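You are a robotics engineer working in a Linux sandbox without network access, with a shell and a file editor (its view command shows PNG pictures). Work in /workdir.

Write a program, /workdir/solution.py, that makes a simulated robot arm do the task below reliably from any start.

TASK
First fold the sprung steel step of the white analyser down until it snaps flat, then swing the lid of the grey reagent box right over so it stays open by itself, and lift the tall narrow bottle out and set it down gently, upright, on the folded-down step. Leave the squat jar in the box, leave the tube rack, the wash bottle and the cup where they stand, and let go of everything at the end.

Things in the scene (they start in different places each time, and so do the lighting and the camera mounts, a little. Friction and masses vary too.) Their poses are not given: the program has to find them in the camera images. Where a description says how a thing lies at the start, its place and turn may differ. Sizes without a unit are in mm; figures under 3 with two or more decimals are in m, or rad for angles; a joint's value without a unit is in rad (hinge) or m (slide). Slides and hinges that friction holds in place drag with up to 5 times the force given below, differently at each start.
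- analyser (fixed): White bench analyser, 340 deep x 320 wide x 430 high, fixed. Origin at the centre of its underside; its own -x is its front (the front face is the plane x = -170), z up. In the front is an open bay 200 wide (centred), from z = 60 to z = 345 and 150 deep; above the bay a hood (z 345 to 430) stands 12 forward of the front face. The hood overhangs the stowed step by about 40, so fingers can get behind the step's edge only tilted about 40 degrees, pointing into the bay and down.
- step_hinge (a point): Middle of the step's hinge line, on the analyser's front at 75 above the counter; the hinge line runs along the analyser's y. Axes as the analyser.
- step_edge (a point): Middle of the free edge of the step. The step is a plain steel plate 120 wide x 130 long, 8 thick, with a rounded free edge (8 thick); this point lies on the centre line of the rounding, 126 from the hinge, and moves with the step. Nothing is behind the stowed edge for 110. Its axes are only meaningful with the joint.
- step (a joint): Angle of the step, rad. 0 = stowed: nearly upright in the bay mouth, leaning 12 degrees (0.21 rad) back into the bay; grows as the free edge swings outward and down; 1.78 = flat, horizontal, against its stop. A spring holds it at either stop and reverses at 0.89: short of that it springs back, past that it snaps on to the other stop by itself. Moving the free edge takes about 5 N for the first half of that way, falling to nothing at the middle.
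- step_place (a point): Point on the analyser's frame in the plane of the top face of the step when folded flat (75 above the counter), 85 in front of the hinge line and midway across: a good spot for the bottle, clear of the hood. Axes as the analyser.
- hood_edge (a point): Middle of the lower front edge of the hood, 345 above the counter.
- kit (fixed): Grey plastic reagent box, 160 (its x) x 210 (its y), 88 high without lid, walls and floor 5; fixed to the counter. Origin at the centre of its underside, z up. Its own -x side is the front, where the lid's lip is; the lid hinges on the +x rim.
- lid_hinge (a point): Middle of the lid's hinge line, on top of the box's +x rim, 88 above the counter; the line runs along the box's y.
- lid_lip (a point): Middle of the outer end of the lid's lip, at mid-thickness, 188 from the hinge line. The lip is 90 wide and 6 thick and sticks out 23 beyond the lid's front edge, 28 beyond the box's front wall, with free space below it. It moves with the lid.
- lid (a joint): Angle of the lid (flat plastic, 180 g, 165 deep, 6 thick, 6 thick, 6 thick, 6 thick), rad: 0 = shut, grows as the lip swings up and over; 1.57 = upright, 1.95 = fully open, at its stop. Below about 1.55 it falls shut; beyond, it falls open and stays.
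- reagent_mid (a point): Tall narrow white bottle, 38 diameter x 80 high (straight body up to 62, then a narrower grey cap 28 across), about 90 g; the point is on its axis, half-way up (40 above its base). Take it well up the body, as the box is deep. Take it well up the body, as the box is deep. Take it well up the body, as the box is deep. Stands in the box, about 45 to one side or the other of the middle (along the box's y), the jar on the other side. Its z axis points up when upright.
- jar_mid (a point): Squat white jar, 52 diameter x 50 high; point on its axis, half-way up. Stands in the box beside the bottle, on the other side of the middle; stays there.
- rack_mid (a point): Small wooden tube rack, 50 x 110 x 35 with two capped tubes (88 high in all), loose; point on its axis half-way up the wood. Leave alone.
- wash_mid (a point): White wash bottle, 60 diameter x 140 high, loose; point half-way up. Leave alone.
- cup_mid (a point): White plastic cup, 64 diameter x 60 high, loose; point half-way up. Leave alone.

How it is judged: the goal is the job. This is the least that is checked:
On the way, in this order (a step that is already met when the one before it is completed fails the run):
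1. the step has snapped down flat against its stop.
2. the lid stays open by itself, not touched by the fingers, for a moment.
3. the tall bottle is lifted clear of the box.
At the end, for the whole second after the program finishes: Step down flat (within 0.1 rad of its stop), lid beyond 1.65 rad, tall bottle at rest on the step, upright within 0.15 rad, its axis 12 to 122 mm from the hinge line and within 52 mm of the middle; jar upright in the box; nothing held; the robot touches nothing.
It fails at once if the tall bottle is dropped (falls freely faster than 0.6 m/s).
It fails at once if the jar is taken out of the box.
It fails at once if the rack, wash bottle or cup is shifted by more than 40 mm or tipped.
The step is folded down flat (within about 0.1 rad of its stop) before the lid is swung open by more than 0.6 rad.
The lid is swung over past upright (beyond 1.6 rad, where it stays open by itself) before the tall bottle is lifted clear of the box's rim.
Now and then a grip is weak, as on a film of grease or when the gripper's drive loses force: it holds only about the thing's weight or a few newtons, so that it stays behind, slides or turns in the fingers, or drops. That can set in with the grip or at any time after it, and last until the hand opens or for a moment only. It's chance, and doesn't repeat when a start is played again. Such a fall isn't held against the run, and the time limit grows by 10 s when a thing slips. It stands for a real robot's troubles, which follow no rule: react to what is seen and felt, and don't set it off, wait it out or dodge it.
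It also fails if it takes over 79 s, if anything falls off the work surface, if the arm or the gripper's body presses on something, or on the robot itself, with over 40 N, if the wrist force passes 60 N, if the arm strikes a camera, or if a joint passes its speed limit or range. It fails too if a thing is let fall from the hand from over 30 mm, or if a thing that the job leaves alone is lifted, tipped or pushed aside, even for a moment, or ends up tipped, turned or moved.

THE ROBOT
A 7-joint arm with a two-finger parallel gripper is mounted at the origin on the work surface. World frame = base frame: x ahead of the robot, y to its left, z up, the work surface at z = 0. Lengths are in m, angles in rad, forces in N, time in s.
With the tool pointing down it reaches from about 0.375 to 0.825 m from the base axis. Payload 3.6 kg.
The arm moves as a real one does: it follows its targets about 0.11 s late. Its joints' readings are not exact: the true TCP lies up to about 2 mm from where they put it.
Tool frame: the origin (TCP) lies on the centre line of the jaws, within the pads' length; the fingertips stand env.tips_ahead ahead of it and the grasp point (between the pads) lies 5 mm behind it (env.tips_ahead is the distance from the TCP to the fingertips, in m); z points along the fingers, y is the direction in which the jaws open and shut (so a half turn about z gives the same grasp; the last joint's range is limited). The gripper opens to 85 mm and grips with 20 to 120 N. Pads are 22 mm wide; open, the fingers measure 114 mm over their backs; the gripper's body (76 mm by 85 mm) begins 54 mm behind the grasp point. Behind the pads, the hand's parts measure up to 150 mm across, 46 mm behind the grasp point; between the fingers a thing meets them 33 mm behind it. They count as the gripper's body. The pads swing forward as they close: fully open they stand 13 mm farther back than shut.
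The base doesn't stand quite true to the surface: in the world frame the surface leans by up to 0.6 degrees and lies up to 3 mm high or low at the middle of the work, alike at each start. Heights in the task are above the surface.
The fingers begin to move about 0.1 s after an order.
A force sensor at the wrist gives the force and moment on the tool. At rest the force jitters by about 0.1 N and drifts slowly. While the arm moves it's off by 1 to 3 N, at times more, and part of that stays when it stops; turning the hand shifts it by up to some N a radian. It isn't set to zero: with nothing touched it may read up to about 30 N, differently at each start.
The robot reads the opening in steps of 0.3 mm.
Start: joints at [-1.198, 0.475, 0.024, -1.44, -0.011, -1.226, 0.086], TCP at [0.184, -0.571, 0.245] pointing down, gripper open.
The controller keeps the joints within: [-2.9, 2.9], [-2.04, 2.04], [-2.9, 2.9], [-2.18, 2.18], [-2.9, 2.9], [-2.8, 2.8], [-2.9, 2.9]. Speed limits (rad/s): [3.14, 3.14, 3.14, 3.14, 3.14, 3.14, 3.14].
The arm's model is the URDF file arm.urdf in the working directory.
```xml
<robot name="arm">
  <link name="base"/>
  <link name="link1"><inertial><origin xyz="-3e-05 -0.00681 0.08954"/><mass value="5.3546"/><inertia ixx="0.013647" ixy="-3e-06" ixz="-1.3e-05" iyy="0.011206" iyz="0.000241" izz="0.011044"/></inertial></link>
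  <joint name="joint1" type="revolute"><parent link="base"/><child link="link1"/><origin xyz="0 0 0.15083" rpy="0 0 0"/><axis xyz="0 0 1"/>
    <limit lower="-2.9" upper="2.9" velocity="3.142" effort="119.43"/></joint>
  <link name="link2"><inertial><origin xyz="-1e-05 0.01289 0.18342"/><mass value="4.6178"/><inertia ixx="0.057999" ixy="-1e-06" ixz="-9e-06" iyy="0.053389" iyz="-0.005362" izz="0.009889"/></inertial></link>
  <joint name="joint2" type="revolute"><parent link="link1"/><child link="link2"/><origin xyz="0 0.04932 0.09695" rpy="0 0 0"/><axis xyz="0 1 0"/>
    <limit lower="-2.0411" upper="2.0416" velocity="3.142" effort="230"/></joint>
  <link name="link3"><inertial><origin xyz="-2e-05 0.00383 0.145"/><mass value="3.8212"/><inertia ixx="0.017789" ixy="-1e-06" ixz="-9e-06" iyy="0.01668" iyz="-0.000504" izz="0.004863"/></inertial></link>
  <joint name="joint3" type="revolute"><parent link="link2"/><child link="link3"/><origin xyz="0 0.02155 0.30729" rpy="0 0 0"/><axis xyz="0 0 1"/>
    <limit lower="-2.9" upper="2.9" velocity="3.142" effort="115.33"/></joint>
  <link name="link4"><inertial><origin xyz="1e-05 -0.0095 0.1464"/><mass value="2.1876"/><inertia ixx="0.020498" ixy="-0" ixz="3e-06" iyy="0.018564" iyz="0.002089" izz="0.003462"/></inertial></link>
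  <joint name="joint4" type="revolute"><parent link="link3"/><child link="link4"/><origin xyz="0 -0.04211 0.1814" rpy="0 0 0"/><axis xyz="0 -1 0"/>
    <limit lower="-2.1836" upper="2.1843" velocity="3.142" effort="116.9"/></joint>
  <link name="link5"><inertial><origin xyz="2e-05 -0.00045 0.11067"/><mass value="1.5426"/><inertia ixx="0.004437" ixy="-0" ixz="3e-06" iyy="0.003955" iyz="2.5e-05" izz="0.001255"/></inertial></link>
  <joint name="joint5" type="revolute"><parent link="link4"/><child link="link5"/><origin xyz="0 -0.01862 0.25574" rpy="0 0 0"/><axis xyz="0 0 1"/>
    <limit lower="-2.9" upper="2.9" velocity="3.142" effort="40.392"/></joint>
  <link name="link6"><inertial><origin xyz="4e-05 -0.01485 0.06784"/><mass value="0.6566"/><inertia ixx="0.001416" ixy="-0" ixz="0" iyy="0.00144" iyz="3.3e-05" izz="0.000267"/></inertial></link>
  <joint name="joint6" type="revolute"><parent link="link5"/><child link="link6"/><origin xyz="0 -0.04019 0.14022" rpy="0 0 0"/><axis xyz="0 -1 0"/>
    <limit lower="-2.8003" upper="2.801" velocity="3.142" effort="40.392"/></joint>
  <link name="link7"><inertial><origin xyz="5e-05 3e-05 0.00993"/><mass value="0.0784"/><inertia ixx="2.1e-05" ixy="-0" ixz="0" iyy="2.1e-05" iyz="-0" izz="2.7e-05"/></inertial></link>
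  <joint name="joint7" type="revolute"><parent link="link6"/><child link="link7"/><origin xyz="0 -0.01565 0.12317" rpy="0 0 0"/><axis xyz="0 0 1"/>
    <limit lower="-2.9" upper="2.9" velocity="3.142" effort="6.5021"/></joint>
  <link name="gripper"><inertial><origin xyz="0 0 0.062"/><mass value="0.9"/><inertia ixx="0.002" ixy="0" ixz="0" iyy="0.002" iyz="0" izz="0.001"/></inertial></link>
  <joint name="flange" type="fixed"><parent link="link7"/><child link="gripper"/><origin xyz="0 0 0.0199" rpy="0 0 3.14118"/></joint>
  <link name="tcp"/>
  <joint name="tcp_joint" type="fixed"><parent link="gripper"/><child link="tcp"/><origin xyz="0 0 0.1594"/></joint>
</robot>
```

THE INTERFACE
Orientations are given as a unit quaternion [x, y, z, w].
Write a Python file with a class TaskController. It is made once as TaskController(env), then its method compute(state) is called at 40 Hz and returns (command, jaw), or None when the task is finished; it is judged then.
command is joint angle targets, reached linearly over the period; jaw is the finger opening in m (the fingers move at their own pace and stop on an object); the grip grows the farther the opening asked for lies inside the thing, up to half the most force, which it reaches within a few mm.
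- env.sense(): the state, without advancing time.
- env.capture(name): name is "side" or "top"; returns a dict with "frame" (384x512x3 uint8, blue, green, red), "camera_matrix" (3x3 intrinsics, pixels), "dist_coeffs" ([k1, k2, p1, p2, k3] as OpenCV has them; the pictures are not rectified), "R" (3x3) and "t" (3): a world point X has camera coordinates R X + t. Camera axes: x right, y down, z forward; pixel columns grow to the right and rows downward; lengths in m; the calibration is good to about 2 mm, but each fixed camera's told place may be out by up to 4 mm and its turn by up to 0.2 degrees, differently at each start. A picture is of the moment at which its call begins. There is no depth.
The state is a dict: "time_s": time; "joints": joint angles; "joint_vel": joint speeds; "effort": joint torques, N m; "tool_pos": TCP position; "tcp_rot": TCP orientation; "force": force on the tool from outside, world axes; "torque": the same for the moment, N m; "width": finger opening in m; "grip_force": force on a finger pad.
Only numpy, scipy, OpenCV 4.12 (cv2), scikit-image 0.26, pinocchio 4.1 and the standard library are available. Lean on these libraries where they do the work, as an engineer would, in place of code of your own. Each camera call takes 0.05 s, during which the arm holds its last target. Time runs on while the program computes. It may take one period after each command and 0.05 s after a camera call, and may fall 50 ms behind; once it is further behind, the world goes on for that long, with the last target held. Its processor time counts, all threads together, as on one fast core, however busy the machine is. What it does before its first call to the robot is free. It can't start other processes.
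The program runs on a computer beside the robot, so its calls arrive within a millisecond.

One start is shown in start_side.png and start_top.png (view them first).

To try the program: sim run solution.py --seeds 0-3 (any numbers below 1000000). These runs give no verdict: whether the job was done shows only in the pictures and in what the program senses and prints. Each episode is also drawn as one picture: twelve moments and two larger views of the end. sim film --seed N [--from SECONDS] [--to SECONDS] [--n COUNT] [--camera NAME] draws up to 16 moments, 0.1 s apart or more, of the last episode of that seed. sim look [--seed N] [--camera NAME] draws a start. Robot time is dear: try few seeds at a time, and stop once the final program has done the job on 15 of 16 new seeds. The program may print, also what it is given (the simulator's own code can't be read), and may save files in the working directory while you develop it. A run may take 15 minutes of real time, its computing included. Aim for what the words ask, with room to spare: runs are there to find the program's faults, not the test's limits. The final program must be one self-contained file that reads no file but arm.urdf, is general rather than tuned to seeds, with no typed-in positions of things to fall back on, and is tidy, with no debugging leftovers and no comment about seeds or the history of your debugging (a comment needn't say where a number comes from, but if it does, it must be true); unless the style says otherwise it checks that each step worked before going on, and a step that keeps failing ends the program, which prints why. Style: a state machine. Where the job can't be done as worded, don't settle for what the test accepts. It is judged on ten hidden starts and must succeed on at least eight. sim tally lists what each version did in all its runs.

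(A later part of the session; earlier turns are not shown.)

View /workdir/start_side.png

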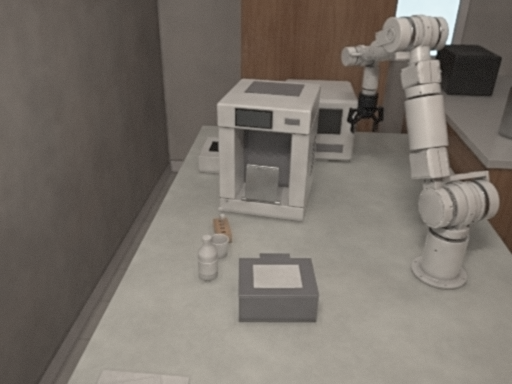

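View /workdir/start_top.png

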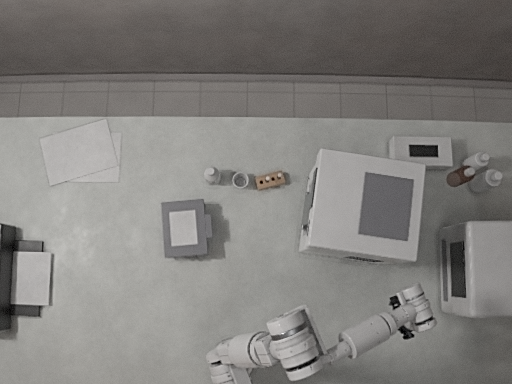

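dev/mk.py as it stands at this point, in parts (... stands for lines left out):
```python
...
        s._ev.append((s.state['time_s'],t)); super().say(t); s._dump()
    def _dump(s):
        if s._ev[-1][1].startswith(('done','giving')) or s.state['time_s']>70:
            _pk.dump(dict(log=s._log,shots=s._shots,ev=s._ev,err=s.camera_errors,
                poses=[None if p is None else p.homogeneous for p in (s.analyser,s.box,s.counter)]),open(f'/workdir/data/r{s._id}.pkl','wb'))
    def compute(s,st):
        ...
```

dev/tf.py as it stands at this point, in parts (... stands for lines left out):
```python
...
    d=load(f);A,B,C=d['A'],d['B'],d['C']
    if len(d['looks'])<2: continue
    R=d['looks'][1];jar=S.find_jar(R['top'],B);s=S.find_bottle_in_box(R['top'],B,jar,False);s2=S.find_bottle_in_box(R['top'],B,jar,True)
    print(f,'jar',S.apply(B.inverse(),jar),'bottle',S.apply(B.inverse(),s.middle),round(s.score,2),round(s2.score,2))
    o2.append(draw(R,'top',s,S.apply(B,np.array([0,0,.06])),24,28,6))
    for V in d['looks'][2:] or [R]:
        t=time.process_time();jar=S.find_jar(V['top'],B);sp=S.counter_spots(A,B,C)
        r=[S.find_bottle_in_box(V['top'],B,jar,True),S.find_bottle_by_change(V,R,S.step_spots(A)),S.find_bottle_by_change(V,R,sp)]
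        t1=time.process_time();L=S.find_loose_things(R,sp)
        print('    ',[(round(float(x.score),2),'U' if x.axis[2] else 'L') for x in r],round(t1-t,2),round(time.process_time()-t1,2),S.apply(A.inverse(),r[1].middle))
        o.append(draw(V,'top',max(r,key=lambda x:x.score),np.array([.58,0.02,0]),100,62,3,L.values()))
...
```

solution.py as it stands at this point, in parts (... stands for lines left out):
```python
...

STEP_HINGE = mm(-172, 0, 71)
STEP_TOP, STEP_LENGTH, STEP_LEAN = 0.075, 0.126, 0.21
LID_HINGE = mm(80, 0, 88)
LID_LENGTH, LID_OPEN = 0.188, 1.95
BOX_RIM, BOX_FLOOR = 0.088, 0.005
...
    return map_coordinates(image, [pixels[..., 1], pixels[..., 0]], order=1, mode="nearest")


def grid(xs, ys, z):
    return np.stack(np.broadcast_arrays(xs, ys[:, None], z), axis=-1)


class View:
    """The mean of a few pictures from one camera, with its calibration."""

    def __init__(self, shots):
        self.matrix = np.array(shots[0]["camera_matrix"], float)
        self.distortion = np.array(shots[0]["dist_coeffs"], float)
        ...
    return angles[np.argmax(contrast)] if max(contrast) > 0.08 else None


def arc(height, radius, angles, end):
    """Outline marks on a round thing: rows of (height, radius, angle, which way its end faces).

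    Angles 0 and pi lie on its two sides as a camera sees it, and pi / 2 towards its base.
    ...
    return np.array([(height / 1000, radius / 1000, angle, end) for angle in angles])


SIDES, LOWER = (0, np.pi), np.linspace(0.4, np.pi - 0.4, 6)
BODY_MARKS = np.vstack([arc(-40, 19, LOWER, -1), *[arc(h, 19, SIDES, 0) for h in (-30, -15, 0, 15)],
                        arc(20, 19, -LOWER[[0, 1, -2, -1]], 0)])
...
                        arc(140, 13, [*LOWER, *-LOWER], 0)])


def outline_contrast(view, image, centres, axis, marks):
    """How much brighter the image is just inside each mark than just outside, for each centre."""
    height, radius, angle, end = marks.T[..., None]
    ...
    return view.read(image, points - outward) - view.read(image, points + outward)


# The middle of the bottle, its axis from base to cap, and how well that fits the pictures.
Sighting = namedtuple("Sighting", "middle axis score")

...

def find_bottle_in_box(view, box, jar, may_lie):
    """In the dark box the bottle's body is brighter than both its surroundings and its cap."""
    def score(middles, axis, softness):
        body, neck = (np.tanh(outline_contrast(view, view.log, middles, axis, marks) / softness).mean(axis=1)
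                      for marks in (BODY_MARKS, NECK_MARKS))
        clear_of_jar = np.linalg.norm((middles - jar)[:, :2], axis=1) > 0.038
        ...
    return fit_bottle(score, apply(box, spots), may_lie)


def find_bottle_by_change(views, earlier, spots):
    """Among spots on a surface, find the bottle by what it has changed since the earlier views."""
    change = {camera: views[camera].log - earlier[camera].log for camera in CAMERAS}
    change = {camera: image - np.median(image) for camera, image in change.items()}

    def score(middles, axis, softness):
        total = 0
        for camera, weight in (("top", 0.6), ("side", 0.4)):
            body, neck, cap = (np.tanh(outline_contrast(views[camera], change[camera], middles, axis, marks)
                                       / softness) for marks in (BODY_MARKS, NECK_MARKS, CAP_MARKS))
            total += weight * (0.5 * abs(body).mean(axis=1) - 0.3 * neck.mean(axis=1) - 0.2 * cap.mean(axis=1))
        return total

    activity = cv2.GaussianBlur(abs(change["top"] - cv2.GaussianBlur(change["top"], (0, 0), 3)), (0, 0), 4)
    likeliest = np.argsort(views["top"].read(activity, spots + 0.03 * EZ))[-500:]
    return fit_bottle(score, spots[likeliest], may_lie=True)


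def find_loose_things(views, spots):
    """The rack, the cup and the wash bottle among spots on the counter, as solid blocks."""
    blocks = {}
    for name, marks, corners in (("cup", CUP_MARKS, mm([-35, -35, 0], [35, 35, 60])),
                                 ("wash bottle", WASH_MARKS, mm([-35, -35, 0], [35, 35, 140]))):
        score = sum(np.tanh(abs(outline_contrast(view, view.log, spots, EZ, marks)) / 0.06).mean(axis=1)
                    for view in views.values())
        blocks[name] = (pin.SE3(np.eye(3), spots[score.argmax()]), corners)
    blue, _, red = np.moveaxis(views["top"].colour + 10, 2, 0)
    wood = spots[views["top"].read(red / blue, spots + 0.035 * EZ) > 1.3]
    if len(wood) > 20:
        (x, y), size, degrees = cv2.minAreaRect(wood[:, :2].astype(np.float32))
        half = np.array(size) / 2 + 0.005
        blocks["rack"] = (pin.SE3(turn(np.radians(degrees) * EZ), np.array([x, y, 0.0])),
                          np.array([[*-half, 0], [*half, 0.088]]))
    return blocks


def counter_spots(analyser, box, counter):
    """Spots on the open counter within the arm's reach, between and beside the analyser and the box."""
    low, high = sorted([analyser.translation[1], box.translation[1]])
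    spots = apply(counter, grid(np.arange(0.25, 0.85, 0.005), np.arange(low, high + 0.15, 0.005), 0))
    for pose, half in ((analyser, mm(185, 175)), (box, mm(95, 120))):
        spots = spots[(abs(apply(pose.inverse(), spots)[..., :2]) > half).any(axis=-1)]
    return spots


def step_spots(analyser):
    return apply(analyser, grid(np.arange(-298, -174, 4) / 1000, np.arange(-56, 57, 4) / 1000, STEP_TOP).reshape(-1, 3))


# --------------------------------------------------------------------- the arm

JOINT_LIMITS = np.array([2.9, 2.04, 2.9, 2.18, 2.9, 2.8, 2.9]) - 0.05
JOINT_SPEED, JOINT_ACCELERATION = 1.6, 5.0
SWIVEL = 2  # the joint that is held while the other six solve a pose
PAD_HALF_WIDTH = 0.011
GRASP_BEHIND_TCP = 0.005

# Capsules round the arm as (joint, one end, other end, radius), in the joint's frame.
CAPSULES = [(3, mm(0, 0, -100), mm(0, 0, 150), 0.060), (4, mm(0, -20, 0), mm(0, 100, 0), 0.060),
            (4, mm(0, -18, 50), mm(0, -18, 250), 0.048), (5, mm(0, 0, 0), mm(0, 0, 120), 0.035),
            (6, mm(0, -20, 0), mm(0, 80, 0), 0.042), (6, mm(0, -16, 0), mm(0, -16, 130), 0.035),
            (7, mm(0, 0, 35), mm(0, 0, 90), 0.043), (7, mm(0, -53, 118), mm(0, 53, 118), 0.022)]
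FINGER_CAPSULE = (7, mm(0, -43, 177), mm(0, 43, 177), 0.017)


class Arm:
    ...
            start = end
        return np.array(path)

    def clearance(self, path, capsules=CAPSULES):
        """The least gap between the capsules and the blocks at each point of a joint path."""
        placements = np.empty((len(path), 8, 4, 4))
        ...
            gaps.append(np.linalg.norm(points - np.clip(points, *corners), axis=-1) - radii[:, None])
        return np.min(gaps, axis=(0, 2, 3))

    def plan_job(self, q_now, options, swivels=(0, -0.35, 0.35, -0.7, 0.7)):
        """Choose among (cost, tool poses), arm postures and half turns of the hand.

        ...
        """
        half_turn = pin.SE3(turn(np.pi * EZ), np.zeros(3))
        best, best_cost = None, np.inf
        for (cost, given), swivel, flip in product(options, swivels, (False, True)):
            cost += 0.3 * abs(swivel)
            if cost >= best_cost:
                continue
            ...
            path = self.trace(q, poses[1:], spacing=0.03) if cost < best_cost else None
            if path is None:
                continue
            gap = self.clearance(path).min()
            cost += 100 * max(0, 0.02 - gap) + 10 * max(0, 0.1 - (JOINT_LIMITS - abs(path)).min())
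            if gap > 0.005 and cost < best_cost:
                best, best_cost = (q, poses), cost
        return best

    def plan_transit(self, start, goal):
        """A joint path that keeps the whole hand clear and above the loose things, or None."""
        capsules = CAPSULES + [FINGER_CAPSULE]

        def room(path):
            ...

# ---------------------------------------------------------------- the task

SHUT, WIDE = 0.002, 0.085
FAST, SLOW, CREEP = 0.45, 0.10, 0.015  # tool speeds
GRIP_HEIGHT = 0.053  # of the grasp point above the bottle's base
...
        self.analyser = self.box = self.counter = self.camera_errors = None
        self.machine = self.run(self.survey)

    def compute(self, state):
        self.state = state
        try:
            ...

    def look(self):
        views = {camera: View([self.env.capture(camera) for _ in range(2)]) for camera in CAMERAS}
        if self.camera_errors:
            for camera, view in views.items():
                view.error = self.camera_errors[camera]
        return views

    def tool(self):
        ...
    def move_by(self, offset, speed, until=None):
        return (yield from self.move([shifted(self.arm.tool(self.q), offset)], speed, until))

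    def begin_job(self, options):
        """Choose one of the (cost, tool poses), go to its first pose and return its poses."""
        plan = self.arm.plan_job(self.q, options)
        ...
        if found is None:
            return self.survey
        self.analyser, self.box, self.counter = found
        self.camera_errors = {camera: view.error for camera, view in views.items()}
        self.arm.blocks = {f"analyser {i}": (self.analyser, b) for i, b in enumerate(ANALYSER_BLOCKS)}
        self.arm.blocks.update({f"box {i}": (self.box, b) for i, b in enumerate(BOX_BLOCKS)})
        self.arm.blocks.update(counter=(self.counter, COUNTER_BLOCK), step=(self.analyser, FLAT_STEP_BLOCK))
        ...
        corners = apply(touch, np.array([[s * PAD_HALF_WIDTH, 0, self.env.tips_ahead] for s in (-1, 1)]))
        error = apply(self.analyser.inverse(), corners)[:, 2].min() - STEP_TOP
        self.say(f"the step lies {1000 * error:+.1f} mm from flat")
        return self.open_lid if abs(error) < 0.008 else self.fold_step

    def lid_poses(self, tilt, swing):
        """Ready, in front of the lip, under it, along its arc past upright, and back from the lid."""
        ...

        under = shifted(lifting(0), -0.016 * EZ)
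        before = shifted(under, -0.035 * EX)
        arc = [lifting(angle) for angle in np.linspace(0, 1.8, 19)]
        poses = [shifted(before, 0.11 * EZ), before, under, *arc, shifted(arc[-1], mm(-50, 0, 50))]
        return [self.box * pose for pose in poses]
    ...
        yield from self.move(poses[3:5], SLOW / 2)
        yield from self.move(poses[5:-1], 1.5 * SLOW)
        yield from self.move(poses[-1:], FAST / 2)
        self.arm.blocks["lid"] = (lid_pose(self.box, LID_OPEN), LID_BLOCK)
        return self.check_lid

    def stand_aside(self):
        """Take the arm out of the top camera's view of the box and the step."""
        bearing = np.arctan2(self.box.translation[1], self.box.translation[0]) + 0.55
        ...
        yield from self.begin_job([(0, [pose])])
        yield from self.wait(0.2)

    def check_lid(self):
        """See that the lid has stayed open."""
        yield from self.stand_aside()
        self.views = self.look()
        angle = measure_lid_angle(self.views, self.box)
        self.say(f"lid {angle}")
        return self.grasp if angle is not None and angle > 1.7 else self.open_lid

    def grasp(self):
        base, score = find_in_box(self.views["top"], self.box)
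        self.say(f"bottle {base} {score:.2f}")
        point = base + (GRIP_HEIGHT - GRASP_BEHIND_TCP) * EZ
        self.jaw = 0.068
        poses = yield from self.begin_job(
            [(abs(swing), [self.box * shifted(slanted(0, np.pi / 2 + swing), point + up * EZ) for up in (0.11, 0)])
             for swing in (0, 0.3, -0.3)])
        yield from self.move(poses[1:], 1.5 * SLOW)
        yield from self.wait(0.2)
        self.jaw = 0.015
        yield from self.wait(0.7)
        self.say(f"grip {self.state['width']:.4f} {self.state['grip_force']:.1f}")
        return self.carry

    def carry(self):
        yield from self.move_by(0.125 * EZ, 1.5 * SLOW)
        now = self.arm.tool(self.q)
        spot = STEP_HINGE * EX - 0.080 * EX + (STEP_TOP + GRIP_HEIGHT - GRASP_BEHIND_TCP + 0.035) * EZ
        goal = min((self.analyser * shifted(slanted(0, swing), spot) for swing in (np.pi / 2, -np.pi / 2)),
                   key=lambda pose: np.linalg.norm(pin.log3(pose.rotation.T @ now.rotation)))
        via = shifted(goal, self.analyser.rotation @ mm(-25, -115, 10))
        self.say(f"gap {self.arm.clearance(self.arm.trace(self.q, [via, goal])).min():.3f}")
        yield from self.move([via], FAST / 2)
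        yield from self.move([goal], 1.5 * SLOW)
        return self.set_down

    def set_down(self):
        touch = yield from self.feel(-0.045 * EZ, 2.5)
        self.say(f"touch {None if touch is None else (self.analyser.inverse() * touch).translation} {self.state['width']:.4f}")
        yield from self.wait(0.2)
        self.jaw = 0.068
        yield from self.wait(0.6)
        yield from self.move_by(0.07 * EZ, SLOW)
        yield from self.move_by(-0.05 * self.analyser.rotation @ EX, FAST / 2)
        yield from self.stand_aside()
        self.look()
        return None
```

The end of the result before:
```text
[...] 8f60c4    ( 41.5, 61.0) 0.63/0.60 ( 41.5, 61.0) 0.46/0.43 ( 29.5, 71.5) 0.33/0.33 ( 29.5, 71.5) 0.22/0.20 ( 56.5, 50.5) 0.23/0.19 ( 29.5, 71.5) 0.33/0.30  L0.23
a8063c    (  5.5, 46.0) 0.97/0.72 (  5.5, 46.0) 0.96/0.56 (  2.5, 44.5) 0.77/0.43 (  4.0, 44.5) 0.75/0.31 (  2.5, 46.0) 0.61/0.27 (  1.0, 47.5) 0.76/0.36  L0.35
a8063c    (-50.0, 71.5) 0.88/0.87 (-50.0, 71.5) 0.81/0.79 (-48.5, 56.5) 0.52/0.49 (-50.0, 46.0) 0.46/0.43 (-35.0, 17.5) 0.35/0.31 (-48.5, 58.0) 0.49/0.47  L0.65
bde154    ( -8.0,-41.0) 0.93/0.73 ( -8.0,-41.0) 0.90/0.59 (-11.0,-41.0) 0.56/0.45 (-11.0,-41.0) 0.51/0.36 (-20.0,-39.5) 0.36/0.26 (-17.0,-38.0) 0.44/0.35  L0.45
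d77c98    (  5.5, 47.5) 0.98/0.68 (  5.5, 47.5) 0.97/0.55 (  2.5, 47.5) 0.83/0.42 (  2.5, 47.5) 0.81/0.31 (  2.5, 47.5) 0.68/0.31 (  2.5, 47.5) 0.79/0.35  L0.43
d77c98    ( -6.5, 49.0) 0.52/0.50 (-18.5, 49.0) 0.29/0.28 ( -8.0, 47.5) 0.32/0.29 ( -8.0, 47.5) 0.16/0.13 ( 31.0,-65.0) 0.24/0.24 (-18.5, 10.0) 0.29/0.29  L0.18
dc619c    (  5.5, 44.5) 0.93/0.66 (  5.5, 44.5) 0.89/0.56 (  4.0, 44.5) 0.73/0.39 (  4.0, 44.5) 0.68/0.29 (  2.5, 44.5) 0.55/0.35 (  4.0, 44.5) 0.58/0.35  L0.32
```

```bash
cd /workdir; python3 - <<'E'
s=open('solution.py').read()
def rep(a,b):
    global s
    assert s.count(a)==1,a
    s=s.replace(a,b)
def between(a,b,new):
    global s
    i=s.index(a); j=s.index(b,i) if b else len(s)
    s=s[:i]+new+s[j:]
between("SIDES, LOWER =","def outline_contrast",'''SIDES, LOWER, ROUND = (0, np.pi), np.linspace(0.4, np.pi - 0.4, 6), np.arange(16) * np.pi / 8
# The bottle's heights count from its middle.
BODY_MARKS = np.vstack([arc(-40, 19, LOWER, -1), *[arc(h, 19, SIDES) for h in (-30, -15, 0, 15)],
                        arc(20, 19, -LOWER[[0, 1, -2, -1]])])
NECK_MARKS = arc(24, 14, LOWER, -1)
CAP_MARKS = np.vstack([arc(40, 14, -LOWER, 1), arc(33, 14, SIDES)])
WASH_MARKS = np.vstack([arc(0, 30, LOWER, -1), *[arc(h, 30, SIDES) for h in (20, 45, 70)], arc(140, 13, ROUND[::2])])


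''')
rep("def arc(height, radius, angles, end):","def arc(height, radius, angles, end=0):")
rep("which way its end faces).","-1 or 1 if on an end face).")
between("# The middle of the bottle, its axis","def find_bottle_by_change",'''def weakest(values, count):
    """Each row's mean over its lowest values: high only where an outline shows nearly all round."""
    return np.sort(values, axis=1)[:, :count].mean(axis=1)


class Sighting(namedtuple("Sighting", "middle axis score")):
    """The middle of the bottle, its axis from base to cap, and how well that fits the pictures."""

    @property
    def upright(self):
        return self.axis[2] > 0.5


def fit_bottle(score, spots, upright):
    """Maximise score(middles, axis) for the bottle standing or lying on spots of a level surface."""
    def best(middles, headings):
        axes = [EZ] if upright else [turn(heading * EZ) @ EX for heading in headings]
        scores = np.array([score(middles, axis) for axis in axes])
        i, j = np.unravel_index(scores.argmax(), scores.shape)
        return Sighting(middles[j], axes[i], scores[i, j]), headings[i]

    rough, heading = best(spots + (BOTTLE_HEIGHT if upright else BOTTLE_WIDTH) / 2 * EZ, np.arange(20) * np.pi / 10)
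    return best(rough.middle + area(mm(-5, -5), mm(5, 5), 0, 0.001), heading + np.linspace(-0.2, 0.2, 9))[0]


def find_jar(view, box):
    """The middle of the jar's top."""
    spots = apply(box, area(mm(-50, -76), mm(50, 76), BOX_FLOOR + 0.050, 0.002))
    contrast = outline_contrast(view, view.log, spots, EZ, arc(0, 26, ROUND))
    return spots[np.tanh(contrast / 0.3).mean(axis=1).argmax()]


def find_bottle_in_box(view, box, jar, may_lie):
    """In the dark box the bottle's body is brighter than its surroundings and its cap. None if not there."""
    def contrast(middles, axis, marks):
        clear_of_jar = np.linalg.norm((middles - jar)[:, :2], axis=1, keepdims=True) > 0.040
        return outline_contrast(view, view.log, middles, axis, marks) * clear_of_jar

    def standing(middles, axis):
        # Where the body's side is in shade, the outline shows at the shoulder instead of the foot.
        shoulder = contrast(middles, axis, arc(20, 19, ROUND))
        foot = contrast(middles, axis, np.vstack([arc(-30, 19, ROUND[:8]), arc(20, 19, ROUND[8:])]))
        cap = contrast(middles, axis, arc(32, 13, ROUND))
        return 0.75 * weakest(np.tanh(np.maximum(shoulder, foot) / 0.12), 10) - 0.25 * np.tanh(cap / 0.12).mean(axis=1)

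    def lying(middles, axis):
        both = np.hstack([contrast(middles, axis, BODY_MARKS), -contrast(middles, axis, NECK_MARKS)])
        return weakest(np.tanh(both / 0.25), 16)

    spots = apply(box, area(mm(-56, -81), mm(56, 81), BOX_FLOOR, 0.003))
    stands = fit_bottle(standing, spots, upright=True)
    if may_lie:
        lies = fit_bottle(lying, spots, upright=False)
        if lies.score > max(0.55, stands.score):
            return lies
    return stands if stands.score > 0.3 else None


''')
rep("    def score(middles, axis, softness):\n        total","    def score(middles, axis):\n        total")
rep("""            body, neck, cap = (np.tanh(outline_contrast(views[camera], change[camera], middles, axis, marks)
                                       / softness) for marks in (BODY_MARKS, NECK_MARKS, CAP_MARKS))
""","""            body, neck, cap = (np.tanh(outline_contrast(views[camera], change[camera], middles, axis, marks) / 0.15)
                               for marks in (BODY_MARKS, NECK_MARKS, CAP_MARKS))
""")
rep("    return fit_bottle(score, spots[likeliest], may_lie=True)","    return max((fit_bottle(score, spots[likeliest], upright) for upright in (True, False)), key=lambda s: s.score)")
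between("def find_loose_things","# --------------------------------------------------------------------- the arm",'''def find_loose_things(views, spots):
    """The rack, the cup and the wash bottle among spots on the counter, as {name: (pose, corners)}."""
    top = views["top"]

    def rack(spots):
        redness = top.read((top.colour[..., 2] + 10) / (top.colour[..., 0] + 10), spots + 0.035 * EZ)
        wood = spots[redness > (np.median(redness) + redness.max()) / 2, :2]
        along = np.linalg.eigh(np.cov(wood.T))[1][:, 1]
        return np.median(wood, axis=0), np.arctan2(along[1], along[0])

    def cup(spots):
        inside_rim = -outline_contrast(top, top.log, spots, EZ, arc(60, 26, ROUND))
        outside_rim = outline_contrast(top, top.log, spots, EZ, arc(60, 33, ROUND))
        return spots[weakest(np.tanh((inside_rim + outside_rim) / 0.15), 12).argmax(), :2], 0

    def wash_bottle(spots):
        score = sum(weakest(np.tanh(abs(outline_contrast(view, view.log, spots, EZ, WASH_MARKS)) / 0.06), 15)
                    for view in views.values())
        return spots[score.argmax(), :2], 0

    blocks = {}
    for find, size in ((rack, mm(120, 56, 88)), (cup, mm(68, 68, 60)), (wash_bottle, mm(66, 66, 140))):
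        (x, y), yaw = find(spots)
        pose = pin.SE3(turn(yaw * EZ), np.array([x, y, 0.0]))
        blocks[find.__name__] = (pose, size * [[-0.5, -0.5, 0], [0.5, 0.5, 1]])
        spots = outside(spots, pose, size[:2] / 2 + 0.02)
    return blocks


def outside(spots, pose, half_size):
    return spots[(abs(apply(pose.inverse(), spots)[:, :2]) > half_size).any(axis=1)]


def counter_spots(analyser, box, counter):
    """Spots on the open counter within the arm's reach, between and beside the analyser and the box."""
    low, high = sorted([analyser.translation[1], box.translation[1]])
    spots = apply(counter, area([0.25, low], [0.85, high + 0.1], 0, 0.005))
    return outside(outside(spots, analyser, mm(185, 175)), box, mm(95, 120))


''')
rep('''def grid(xs, ys, z):
    return np.stack(np.broadcast_arrays(xs, ys[:, None], z), axis=-1)
''','''def grid(xs, ys, z):
    return np.stack(np.broadcast_arrays(xs, ys[:, None], z), axis=-1)


def area(low, high, z, spacing):
    """A list of points that covers a level rectangle."""
    return grid(*[np.arange(a, b + spacing / 2, spacing) for a, b in zip(low, high)], z).reshape(-1, 3)
''')

# ---- arm
rep("FINGER_CAPSULE = (7, mm(0, -43, 177), mm(0, 43, 177), 0.017)\n","""OPEN_FINGERS = [(7, mm(0, 39 * s, 150), mm(0, 39 * s, 180), 0.010) for s in (-1, 1)]
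ANY_FINGERS = [(7, mm(0, -43, 177), mm(0, 43, 177), 0.017)]
""")
rep("CAPSULES + [FINGER_CAPSULE]","CAPSULES + ANY_FINGERS")
rep("def plan_job(self, q_now, options, swivels=(0, -0.35, 0.35, -0.7, 0.7)):","def plan_job(self, q_now, options, capsules):")
rep("""        for (cost, given), swivel, flip in product(options, swivels, (False, True)):
""","""        options = sorted(options, key=lambda option: option[0])
        for swivel, (cost, given), flip in product((0, -0.4, 0.4, -0.8, 0.8), options, (False, True)):
""")
rep("gap = self.clearance(path).min()","gap = self.clearance(path, capsules).min()")
rep("def clearance(self, path, capsules=CAPSULES):","def clearance(self, path, capsules):")
rep("gap > 0.005 and","gap > 0.003 and")

# ---- task
between("SHUT, WIDE =","    def compute",'''SHUT, SQUEEZE, OPEN, WIDE = 0.002, 0.015, 0.064, 0.085  # jaw openings
FAST, SLOW, CREEP = 0.45, 0.10, 0.015  # tool speeds
HOVER = 0.045  # the farthest the bottle can slide down the pads and still be held
COLLISION_FORCE = 22.0
MAX_VISITS = 4

# The tool's poses for moving the bottle from where it rests to the step.
Errand = namedtuple("Errand", "ready grip lifted beside above")


class Abort(Exception):
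    """The job can't go on; the argument says why."""


class TaskController:
    """A state machine. Each state is a generator that yields once per period and returns the next state.

    survey > fold_step > check_step > open_lid > check_lid > grasp > lift > carry > set_down > inspect

    A check that fails leads back to the step it checks. A grip that gives way leads through
    put_back or inspect to a new grasp, wherever the bottle has come to rest.
    """

    def __init__(self, env):
        self.env = env
        self.arm = Arm()
        self.state = env.sense()
        self.q, self.jaw = np.array(self.state["joints"]), WIDE
        self.analyser = self.box = self.counter = None
        self.first_views = None  # of the scene as it was found
        self.views_before_grasp = None  # from the arm's place aside, with the bottle still in the box
        self.q_aside = self.bottle = self.errand = None
        self.machine = self.run(self.survey)

''')
rep("""        if self.camera_errors:
            for camera, view in views.items():
                view.error = self.camera_errors[camera]
""","""        if self.first_views:
            for camera, view in views.items():
                view.error = self.first_views[camera].error
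""")
rep("        self.camera_errors = {camera: view.error for camera, view in views.items()}\n","        self.first_views = views\n")
between("    def begin_job","    # States",'''    def begin_job(self, options, capsules=CAPSULES):
        """Choose one of the (cost, tool poses), go to its first pose and return its poses."""
        plan = self.arm.plan_job(self.q, options, capsules)
        if plan is None:
            raise Abort("no way of doing this is both in reach and clear")
        yield from self.follow(self.arm.plan_transit(self.q, plan[0]), 2 * FAST)
        return plan[1]

    def feel(self, offset, threshold=2.5, speed=CREEP):
        """Move by up to `offset` until something pushes back; the tool's pose then, or None."""
        direction = unit(offset)
        tare = yield from self.wait(0.35)
        touched = yield from self.move_by(
            offset, speed, until=lambda: (tare - self.state["force"]) @ direction > threshold)
        if not touched:
            return None
        self.q = np.array(self.state["joints"])
        return self.tool()

    def bottle_lost(self):
        return self.state["width"] < SQUEEZE + 0.006

    def grip_unsound(self):
        """True unless the pads press firmly on the full width of the bottle's body."""
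        return abs(self.state["width"] - BOTTLE_WIDTH) > 0.004 or self.state["grip_force"] < 30

    def let_go(self):
        """Open the jaws and draw the hand back along its fingers."""
        self.jaw = OPEN
        yield from self.wait(0.55)
        tool = self.arm.tool(self.q)
        back = -tool.rotation @ EZ
        height = apply(self.counter.inverse(), tool.translation)[2]
        yield from self.move_by(0.06 * back, SLOW)
        yield from self.move_by(max(0.02, LOOSE_HEIGHT + 0.02 - height - 0.06 * back[2]) * EZ, FAST / 2)

    def stand_aside(self):
        """Take the arm out of the cameras' view of the box and the step, always to the same posture."""
        if self.q_aside is None:
            bearing = np.arctan2(self.box.translation[1], self.box.translation[0]) + 0.55
            pose = pin.SE3(turn(bearing * EZ), np.zeros(3)) * shifted(slanted(0), mm(420, 0, 330))
            yield from self.begin_job([(0, [pose])])
            self.q_aside = self.q
        else:
            yield from self.follow(self.arm.plan_transit(self.q, self.q_aside), 2 * FAST)
        self.jaw = OPEN
        yield from self.wait(0.5)

    def lid_is_open(self, views):
        angle = measure_lid_angle(views, self.box)
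        if angle is None:
            return False
        self.say(f"the lid stands at {angle:.2f} rad")
        self.arm.blocks["lid"] = (lid_pose(self.box, angle), LID_BLOCK)
        return angle > 1.7

''')
rep("""        return self.open_lid if abs(error) < 0.008 else self.fold_step
""","""        return self.open_lid if abs(error) < 0.007 else self.fold_step
""")
rep("np.linspace(0, 1.8, 19)","np.linspace(0, 1.84, 19)")
rep("""        self.arm.blocks["lid"] = (lid_pose(self.box, LID_OPEN), LID_BLOCK)
        return self.check_lid

""","""        self.arm.blocks["lid"] = (lid_pose(self.box, 1.84), LID_BLOCK)
        return self.check_lid

@@""")
between("@@",None,'''    def check_lid(self):
        """See that the lid has stayed open, and where the bottle stands in the box."""
        yield from self.stand_aside()
        views = self.look()
        if not self.lid_is_open(views):
            return self.open_lid
        if self.views_before_grasp:
            return self.inspect
        self.bottle = self.look_in_box(views, may_lie=False)
        if self.bottle is None:
            return self.check_lid
        self.views_before_grasp = views
        return self.grasp

    def look_in_box(self, views, may_lie):
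        jar = find_jar(views["top"], self.box)
        self.arm.blocks["jar"] = (pin.SE3(self.box.rotation, jar), mm([-24, -24, -50], [24, 24, 0]))
        return find_bottle_in_box(views["top"], self.box, jar, may_lie)

    def errands(self):
        """The (cost, tool poses) of the ways to take the bottle and stand it on the step."""
        middle, axis, _ = self.bottle
        in_box = len(outside(middle[None], self.box, mm(80, 105))) == 0
        holds = []  # (cost, the bottle's pose with its base as origin, the tool's pose in that frame)
        if self.bottle.upright:
            for tilt, swing in [*product([0], np.arange(-4, 4) * np.pi / 8), *product([0.6], np.arange(6) * np.pi / 3)]:
                rest = pin.SE3(self.box.rotation @ turn((np.pi / 2 + swing) * EZ), middle - BOTTLE_HEIGHT / 2 * EZ)
                holds.append((0.5 * abs(swing) + 3 * tilt, rest, shifted(slanted(tilt), mm(0, 0, 48))))
        else:  # with the hand leaning towards the cap, a quarter turn leaves it leaning over the base
            rest = pin.SE3(np.column_stack([-EZ, np.cross(EZ, axis), axis]), middle - BOTTLE_HEIGHT / 2 * axis)
            holds = [(tilt - 0.8, rest, shifted(slanted(tilt), mm(-5, 0, 45))) for tilt in (0.8, 1.05, 1.3)]
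        height = (BOX_RIM + HOVER if in_box else LOOSE_HEIGHT + 0.01) + 0.048
        robot_side = np.sign(self.analyser.inverse().translation[1])
        options = []
        for cost, rest, hold in holds:
            grip = rest * hold
            ready = shifted(grip, -0.05 * grip.rotation @ EZ)
            ready = shifted(ready, max(0, LOOSE_HEIGHT + 0.02 - ready.translation[2]) * EZ)
            lifted = shifted(grip, max(0.05, height - grip.translation[2]) * EZ)
            leaning = hold.rotation[0, 2] > 0.1
            for swing in (0, 0.6, -0.6, 1.2, -1.2) if leaning else (np.pi / 2, -np.pi / 2):
                above = self.analyser * pin.SE3(turn(swing * EZ), STEP_SPOT + HOVER * EZ) * hold
                turning = np.linalg.norm(pin.log3(above.rotation.T @ grip.rotation))
                # Coming in from the robot's side keeps the bottle from passing over the loose things.
                beside = shifted(above, self.analyser.rotation @ mm(-25, 115 * robot_side, 10))
                options.append((cost + 0.4 * turning, [ready, shifted(grip, -0.05 * grip.rotation @ EZ),
                                                       grip, lifted, beside, above]))
        return options

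    def grasp(self):
        """Bring the open jaws round the bottle and close them."""
        self.jaw = OPEN
        self.arm.blocks.pop("bottle", None)
        _, *poses = yield from self.begin_job(self.errands(), CAPSULES + OPEN_FINGERS)
        self.errand = Errand(*poses)
        yield from self.move([self.errand.ready], 1.5 * SLOW)
        if (yield from self.feel(self.errand.grip.translation - self.errand.ready.translation, 6, SLOW / 2)):
            self.say("the fingers met something on the way in")
            yield from self.let_go()
            return self.inspect
        yield from self.wait(0.15)
        for self.jaw in np.linspace(OPEN, BOTTLE_WIDTH - 0.008, 30):
            yield
        self.jaw = SQUEEZE
        yield from self.wait(0.35)
        if self.grip_unsound():
            self.say(f"poor grip: {1000 * self.state['width']:.1f} mm, {self.state['grip_force']:.0f} N")
            yield from self.let_go()
            return self.inspect
        return self.lift

    def lift(self):
        """Raise the bottle straight up, watching the grip."""
        if (yield from self.move([self.errand.lifted], 1.5 * SLOW, until=self.grip_unsound)):
            return self.put_back
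        return self.carry

    def put_back(self):
        """The grip is giving way: lower the bottle to where it came from, to take it afresh."""
        self.q = np.array(self.state["joints"])
        risen = (self.tool().translation - self.errand.grip.translation)[2]
        if risen > HOVER:
            yield from self.move_by((HOVER - risen) * EZ, FAST / 2, until=self.bottle_lost)
        if not self.bottle_lost():
            yield from self.feel(-(np.clip(risen, 0, HOVER) + 0.002) * EZ, speed=1.5 * CREEP)
        yield from self.let_go()
        return self.inspect

    def carry(self):
        """Take the bottle to above the step, upright."""
        for pose, speed in ((self.errand.beside, FAST / 2), (self.errand.above, 1.5 * SLOW)):
            if (yield from self.move([pose], speed, until=self.bottle_lost)):
                self.say("the bottle has slipped out")
                yield from self.wait(0.4)
                yield from self.let_go()
                return self.inspect
        return self.set_down

    def set_down(self):
        """Lower the bottle until the step bears it, and let go."""
        # A weak grip slides before it presses, so the way down ends just below the step's top.
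        if not (yield from self.feel(-(HOVER + 0.006) * EZ)):
            self.say("the step wasn't felt under the bottle")
        yield from self.wait(0.15)
        yield from self.let_go()
        self.arm.blocks["bottle"] = (shifted(self.analyser, self.analyser.rotation @ STEP_SPOT),
                                     mm([-19, -19, 0], [19, 19, 80]))
        return self.inspect

    def inspect(self):
        """See where the bottle is: finish if it stands on the step, or else go and take it."""
        yield from self.stand_aside()
        views = self.look()
        if not self.lid_is_open(views):
            return self.open_lid
        on_step = apply(self.analyser, area(*FLAT_STEP_BLOCK[:, :2], STEP_TOP, 0.004))
        self.bottle = find_bottle_by_change(views, self.views_before_grasp, on_step)
        offset = apply(self.analyser.inverse(), self.bottle.middle) - STEP_SPOT
        if self.bottle.score > 0.5 and self.bottle.upright and abs(offset[:2]).max() < 0.03:
            self.say(f"the bottle stands on the step, {1000 * np.hypot(*offset[:2]):.0f} mm from the spot")
            return None
        spots = counter_spots(self.analyser, self.box, self.counter)
        self.bottle = max(self.bottle, find_bottle_by_change(views, self.views_before_grasp, spots),
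                          key=lambda sighting: sighting.score)
        if self.bottle.score < 0.5:
            self.bottle = self.look_in_box(views, may_lie=True)
        if self.bottle is None:
            self.say("the bottle isn't to be seen")
            return self.inspect
        self.say(f"the bottle {'stands' if self.bottle.upright else 'lies'} at {self.bottle.middle.round(3)}")
        if "rack" not in self.arm.blocks:
            self.arm.blocks.update(find_loose_things(self.first_views, spots))
        return self.grasp
''')
rep("LID_HINGE = mm","STEP_SPOT = mm(-250, 0, 75)  # for the bottle's base\nLID_HINGE = mm")
open('solution.py','w').write(s)
m=open('dev/mk.py').read().replace("err=s.camera_errors","err={c:v.error for c,v in s.first_views.items()}")
open('dev/mk.py','w').write(m)
t=open('dev/tf.py').read()
t=t.replace("round(s.score,2),round(s2.score,2))","round(s.score,2),round(s2.score,2),s2.upright)").replace("S.step_spots(A)","S.apply(A,S.area(*S.FLAT_STEP_BLOCK[:,:2],.075,.004))").replace("find_loose_things(R,","find_loose_things(d['looks'][0],").replace("        t1=time","        r[0]=r[0] or S.Sighting(S.EZ,S.EZ,0.)\n        t1=time")
open('dev/tf.py','w').write(t)
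E
OMP_NUM_THREADS=1 python3 dev/tf.py
```

View /workdir/pics/z.png

```text
24307.354 jar [-0.002  0.048  0.055] bottle [ 0.003 -0.046  0.045] 0.78 0.78 True
     [(0.78, 'U'), (0.0, 'U'), (0.0, 'U')] 1.39 2.08 [-0.182 -0.002  0.115]
24307.563 jar [-0.01  -0.04   0.055] bottle [-0.005  0.045  0.045] 0.49 0.49 True
     [(0.49, 'U'), (0.0, 'U'), (0.0, 'U')] 1.09 1.56 [-0.183 -0.005  0.115]
24478.648 jar [-0.002  0.048  0.055] bottle [ 0.003 -0.046  0.045] 0.78 0.78 True
     [(0.0, 'U'), (0.8, 'U'), (0.55, 'U')] 1.09 1.4 [-0.258 -0.001  0.115]
24478.746 jar [0.002 0.042 0.055] bottle [-0.005 -0.044  0.045] 0.64 0.64 True
     [(0.0, 'U'), (0.77, 'U'), (0.39, 'U')] 1.67 0.62 [-0.251 -0.003  0.115]
24479.136 jar [-0.01  -0.04   0.055] bottle [-0.004  0.045  0.045] 0.5 0.5 True
     [(0.0, 'U'), (0.72, 'U'), (0.44, 'U')] 1.1 0.5 [-0.256  0.004  0.115]
35bebb jar [0.    0.042 0.055] bottle [-0.017 -0.038  0.045] 0.72 0.72 True
     [(0.71, 'L'), (0.1, 'L'), (0.34, 'L')] 1.18 0.39 [-0.17  -0.039  0.094]
7e47ce jar [-0.002 -0.042  0.055] bottle [-0.008  0.052  0.045] 0.51 0.51 True
     [(0.51, 'U'), (0.0, 'U'), (0.0, 'U')] 1.39 0.52 [-0.182 -0.003  0.115]
831362 jar [-0.012  0.05   0.055] bottle [-0.004 -0.041  0.045] 0.77 0.77 True
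     [(0.0, 'U'), (0.09, 'L'), (0.73, 'L')] 1.17 0.67 [-0.239  0.002  0.094]
8f60c4 jar [-0.014  0.046  0.055] bottle [-0.012 -0.045  0.045] 0.87 0.87 True
     [(0.0, 'U'), (0.66, 'U'), (0.42, 'U')] 1.18 0.58 [-0.261 -0.048  0.115]
a8063c jar [-0.01  -0.038  0.055] bottle [0.003 0.045 0.045] 0.79 0.79 True
     [(0.64, 'L'), (0.11, 'L'), (0.32, 'L')] 1.26 0.38 [-0.198  0.004  0.094]
bde154 jar [-0.012  0.046  0.055] bottle [-0.012 -0.041  0.045] 0.61 0.61 True
     [(0.61, 'U'), (0.0, 'U'), (0.0, 'U')] 1.39 0.37 [-0.183 -0.004  0.115]
d77c98 jar [-0.006 -0.044  0.055] bottle [0.003 0.048 0.045] 0.84 0.84 True
     [(0.0, 'U'), (0.11, 'U'), (0.7, 'L')] 1.54 0.83 [-0.186 -0.006  0.115]
dc619c jar [-0.008 -0.048  0.055] bottle [0.005 0.044 0.045] 0.67 0.67 True
     [(0.67, 'U'), (0.0, 'U'), (0.0, 'U')] 2.18 0.65 [-0.182 -0.003  0.115]
```

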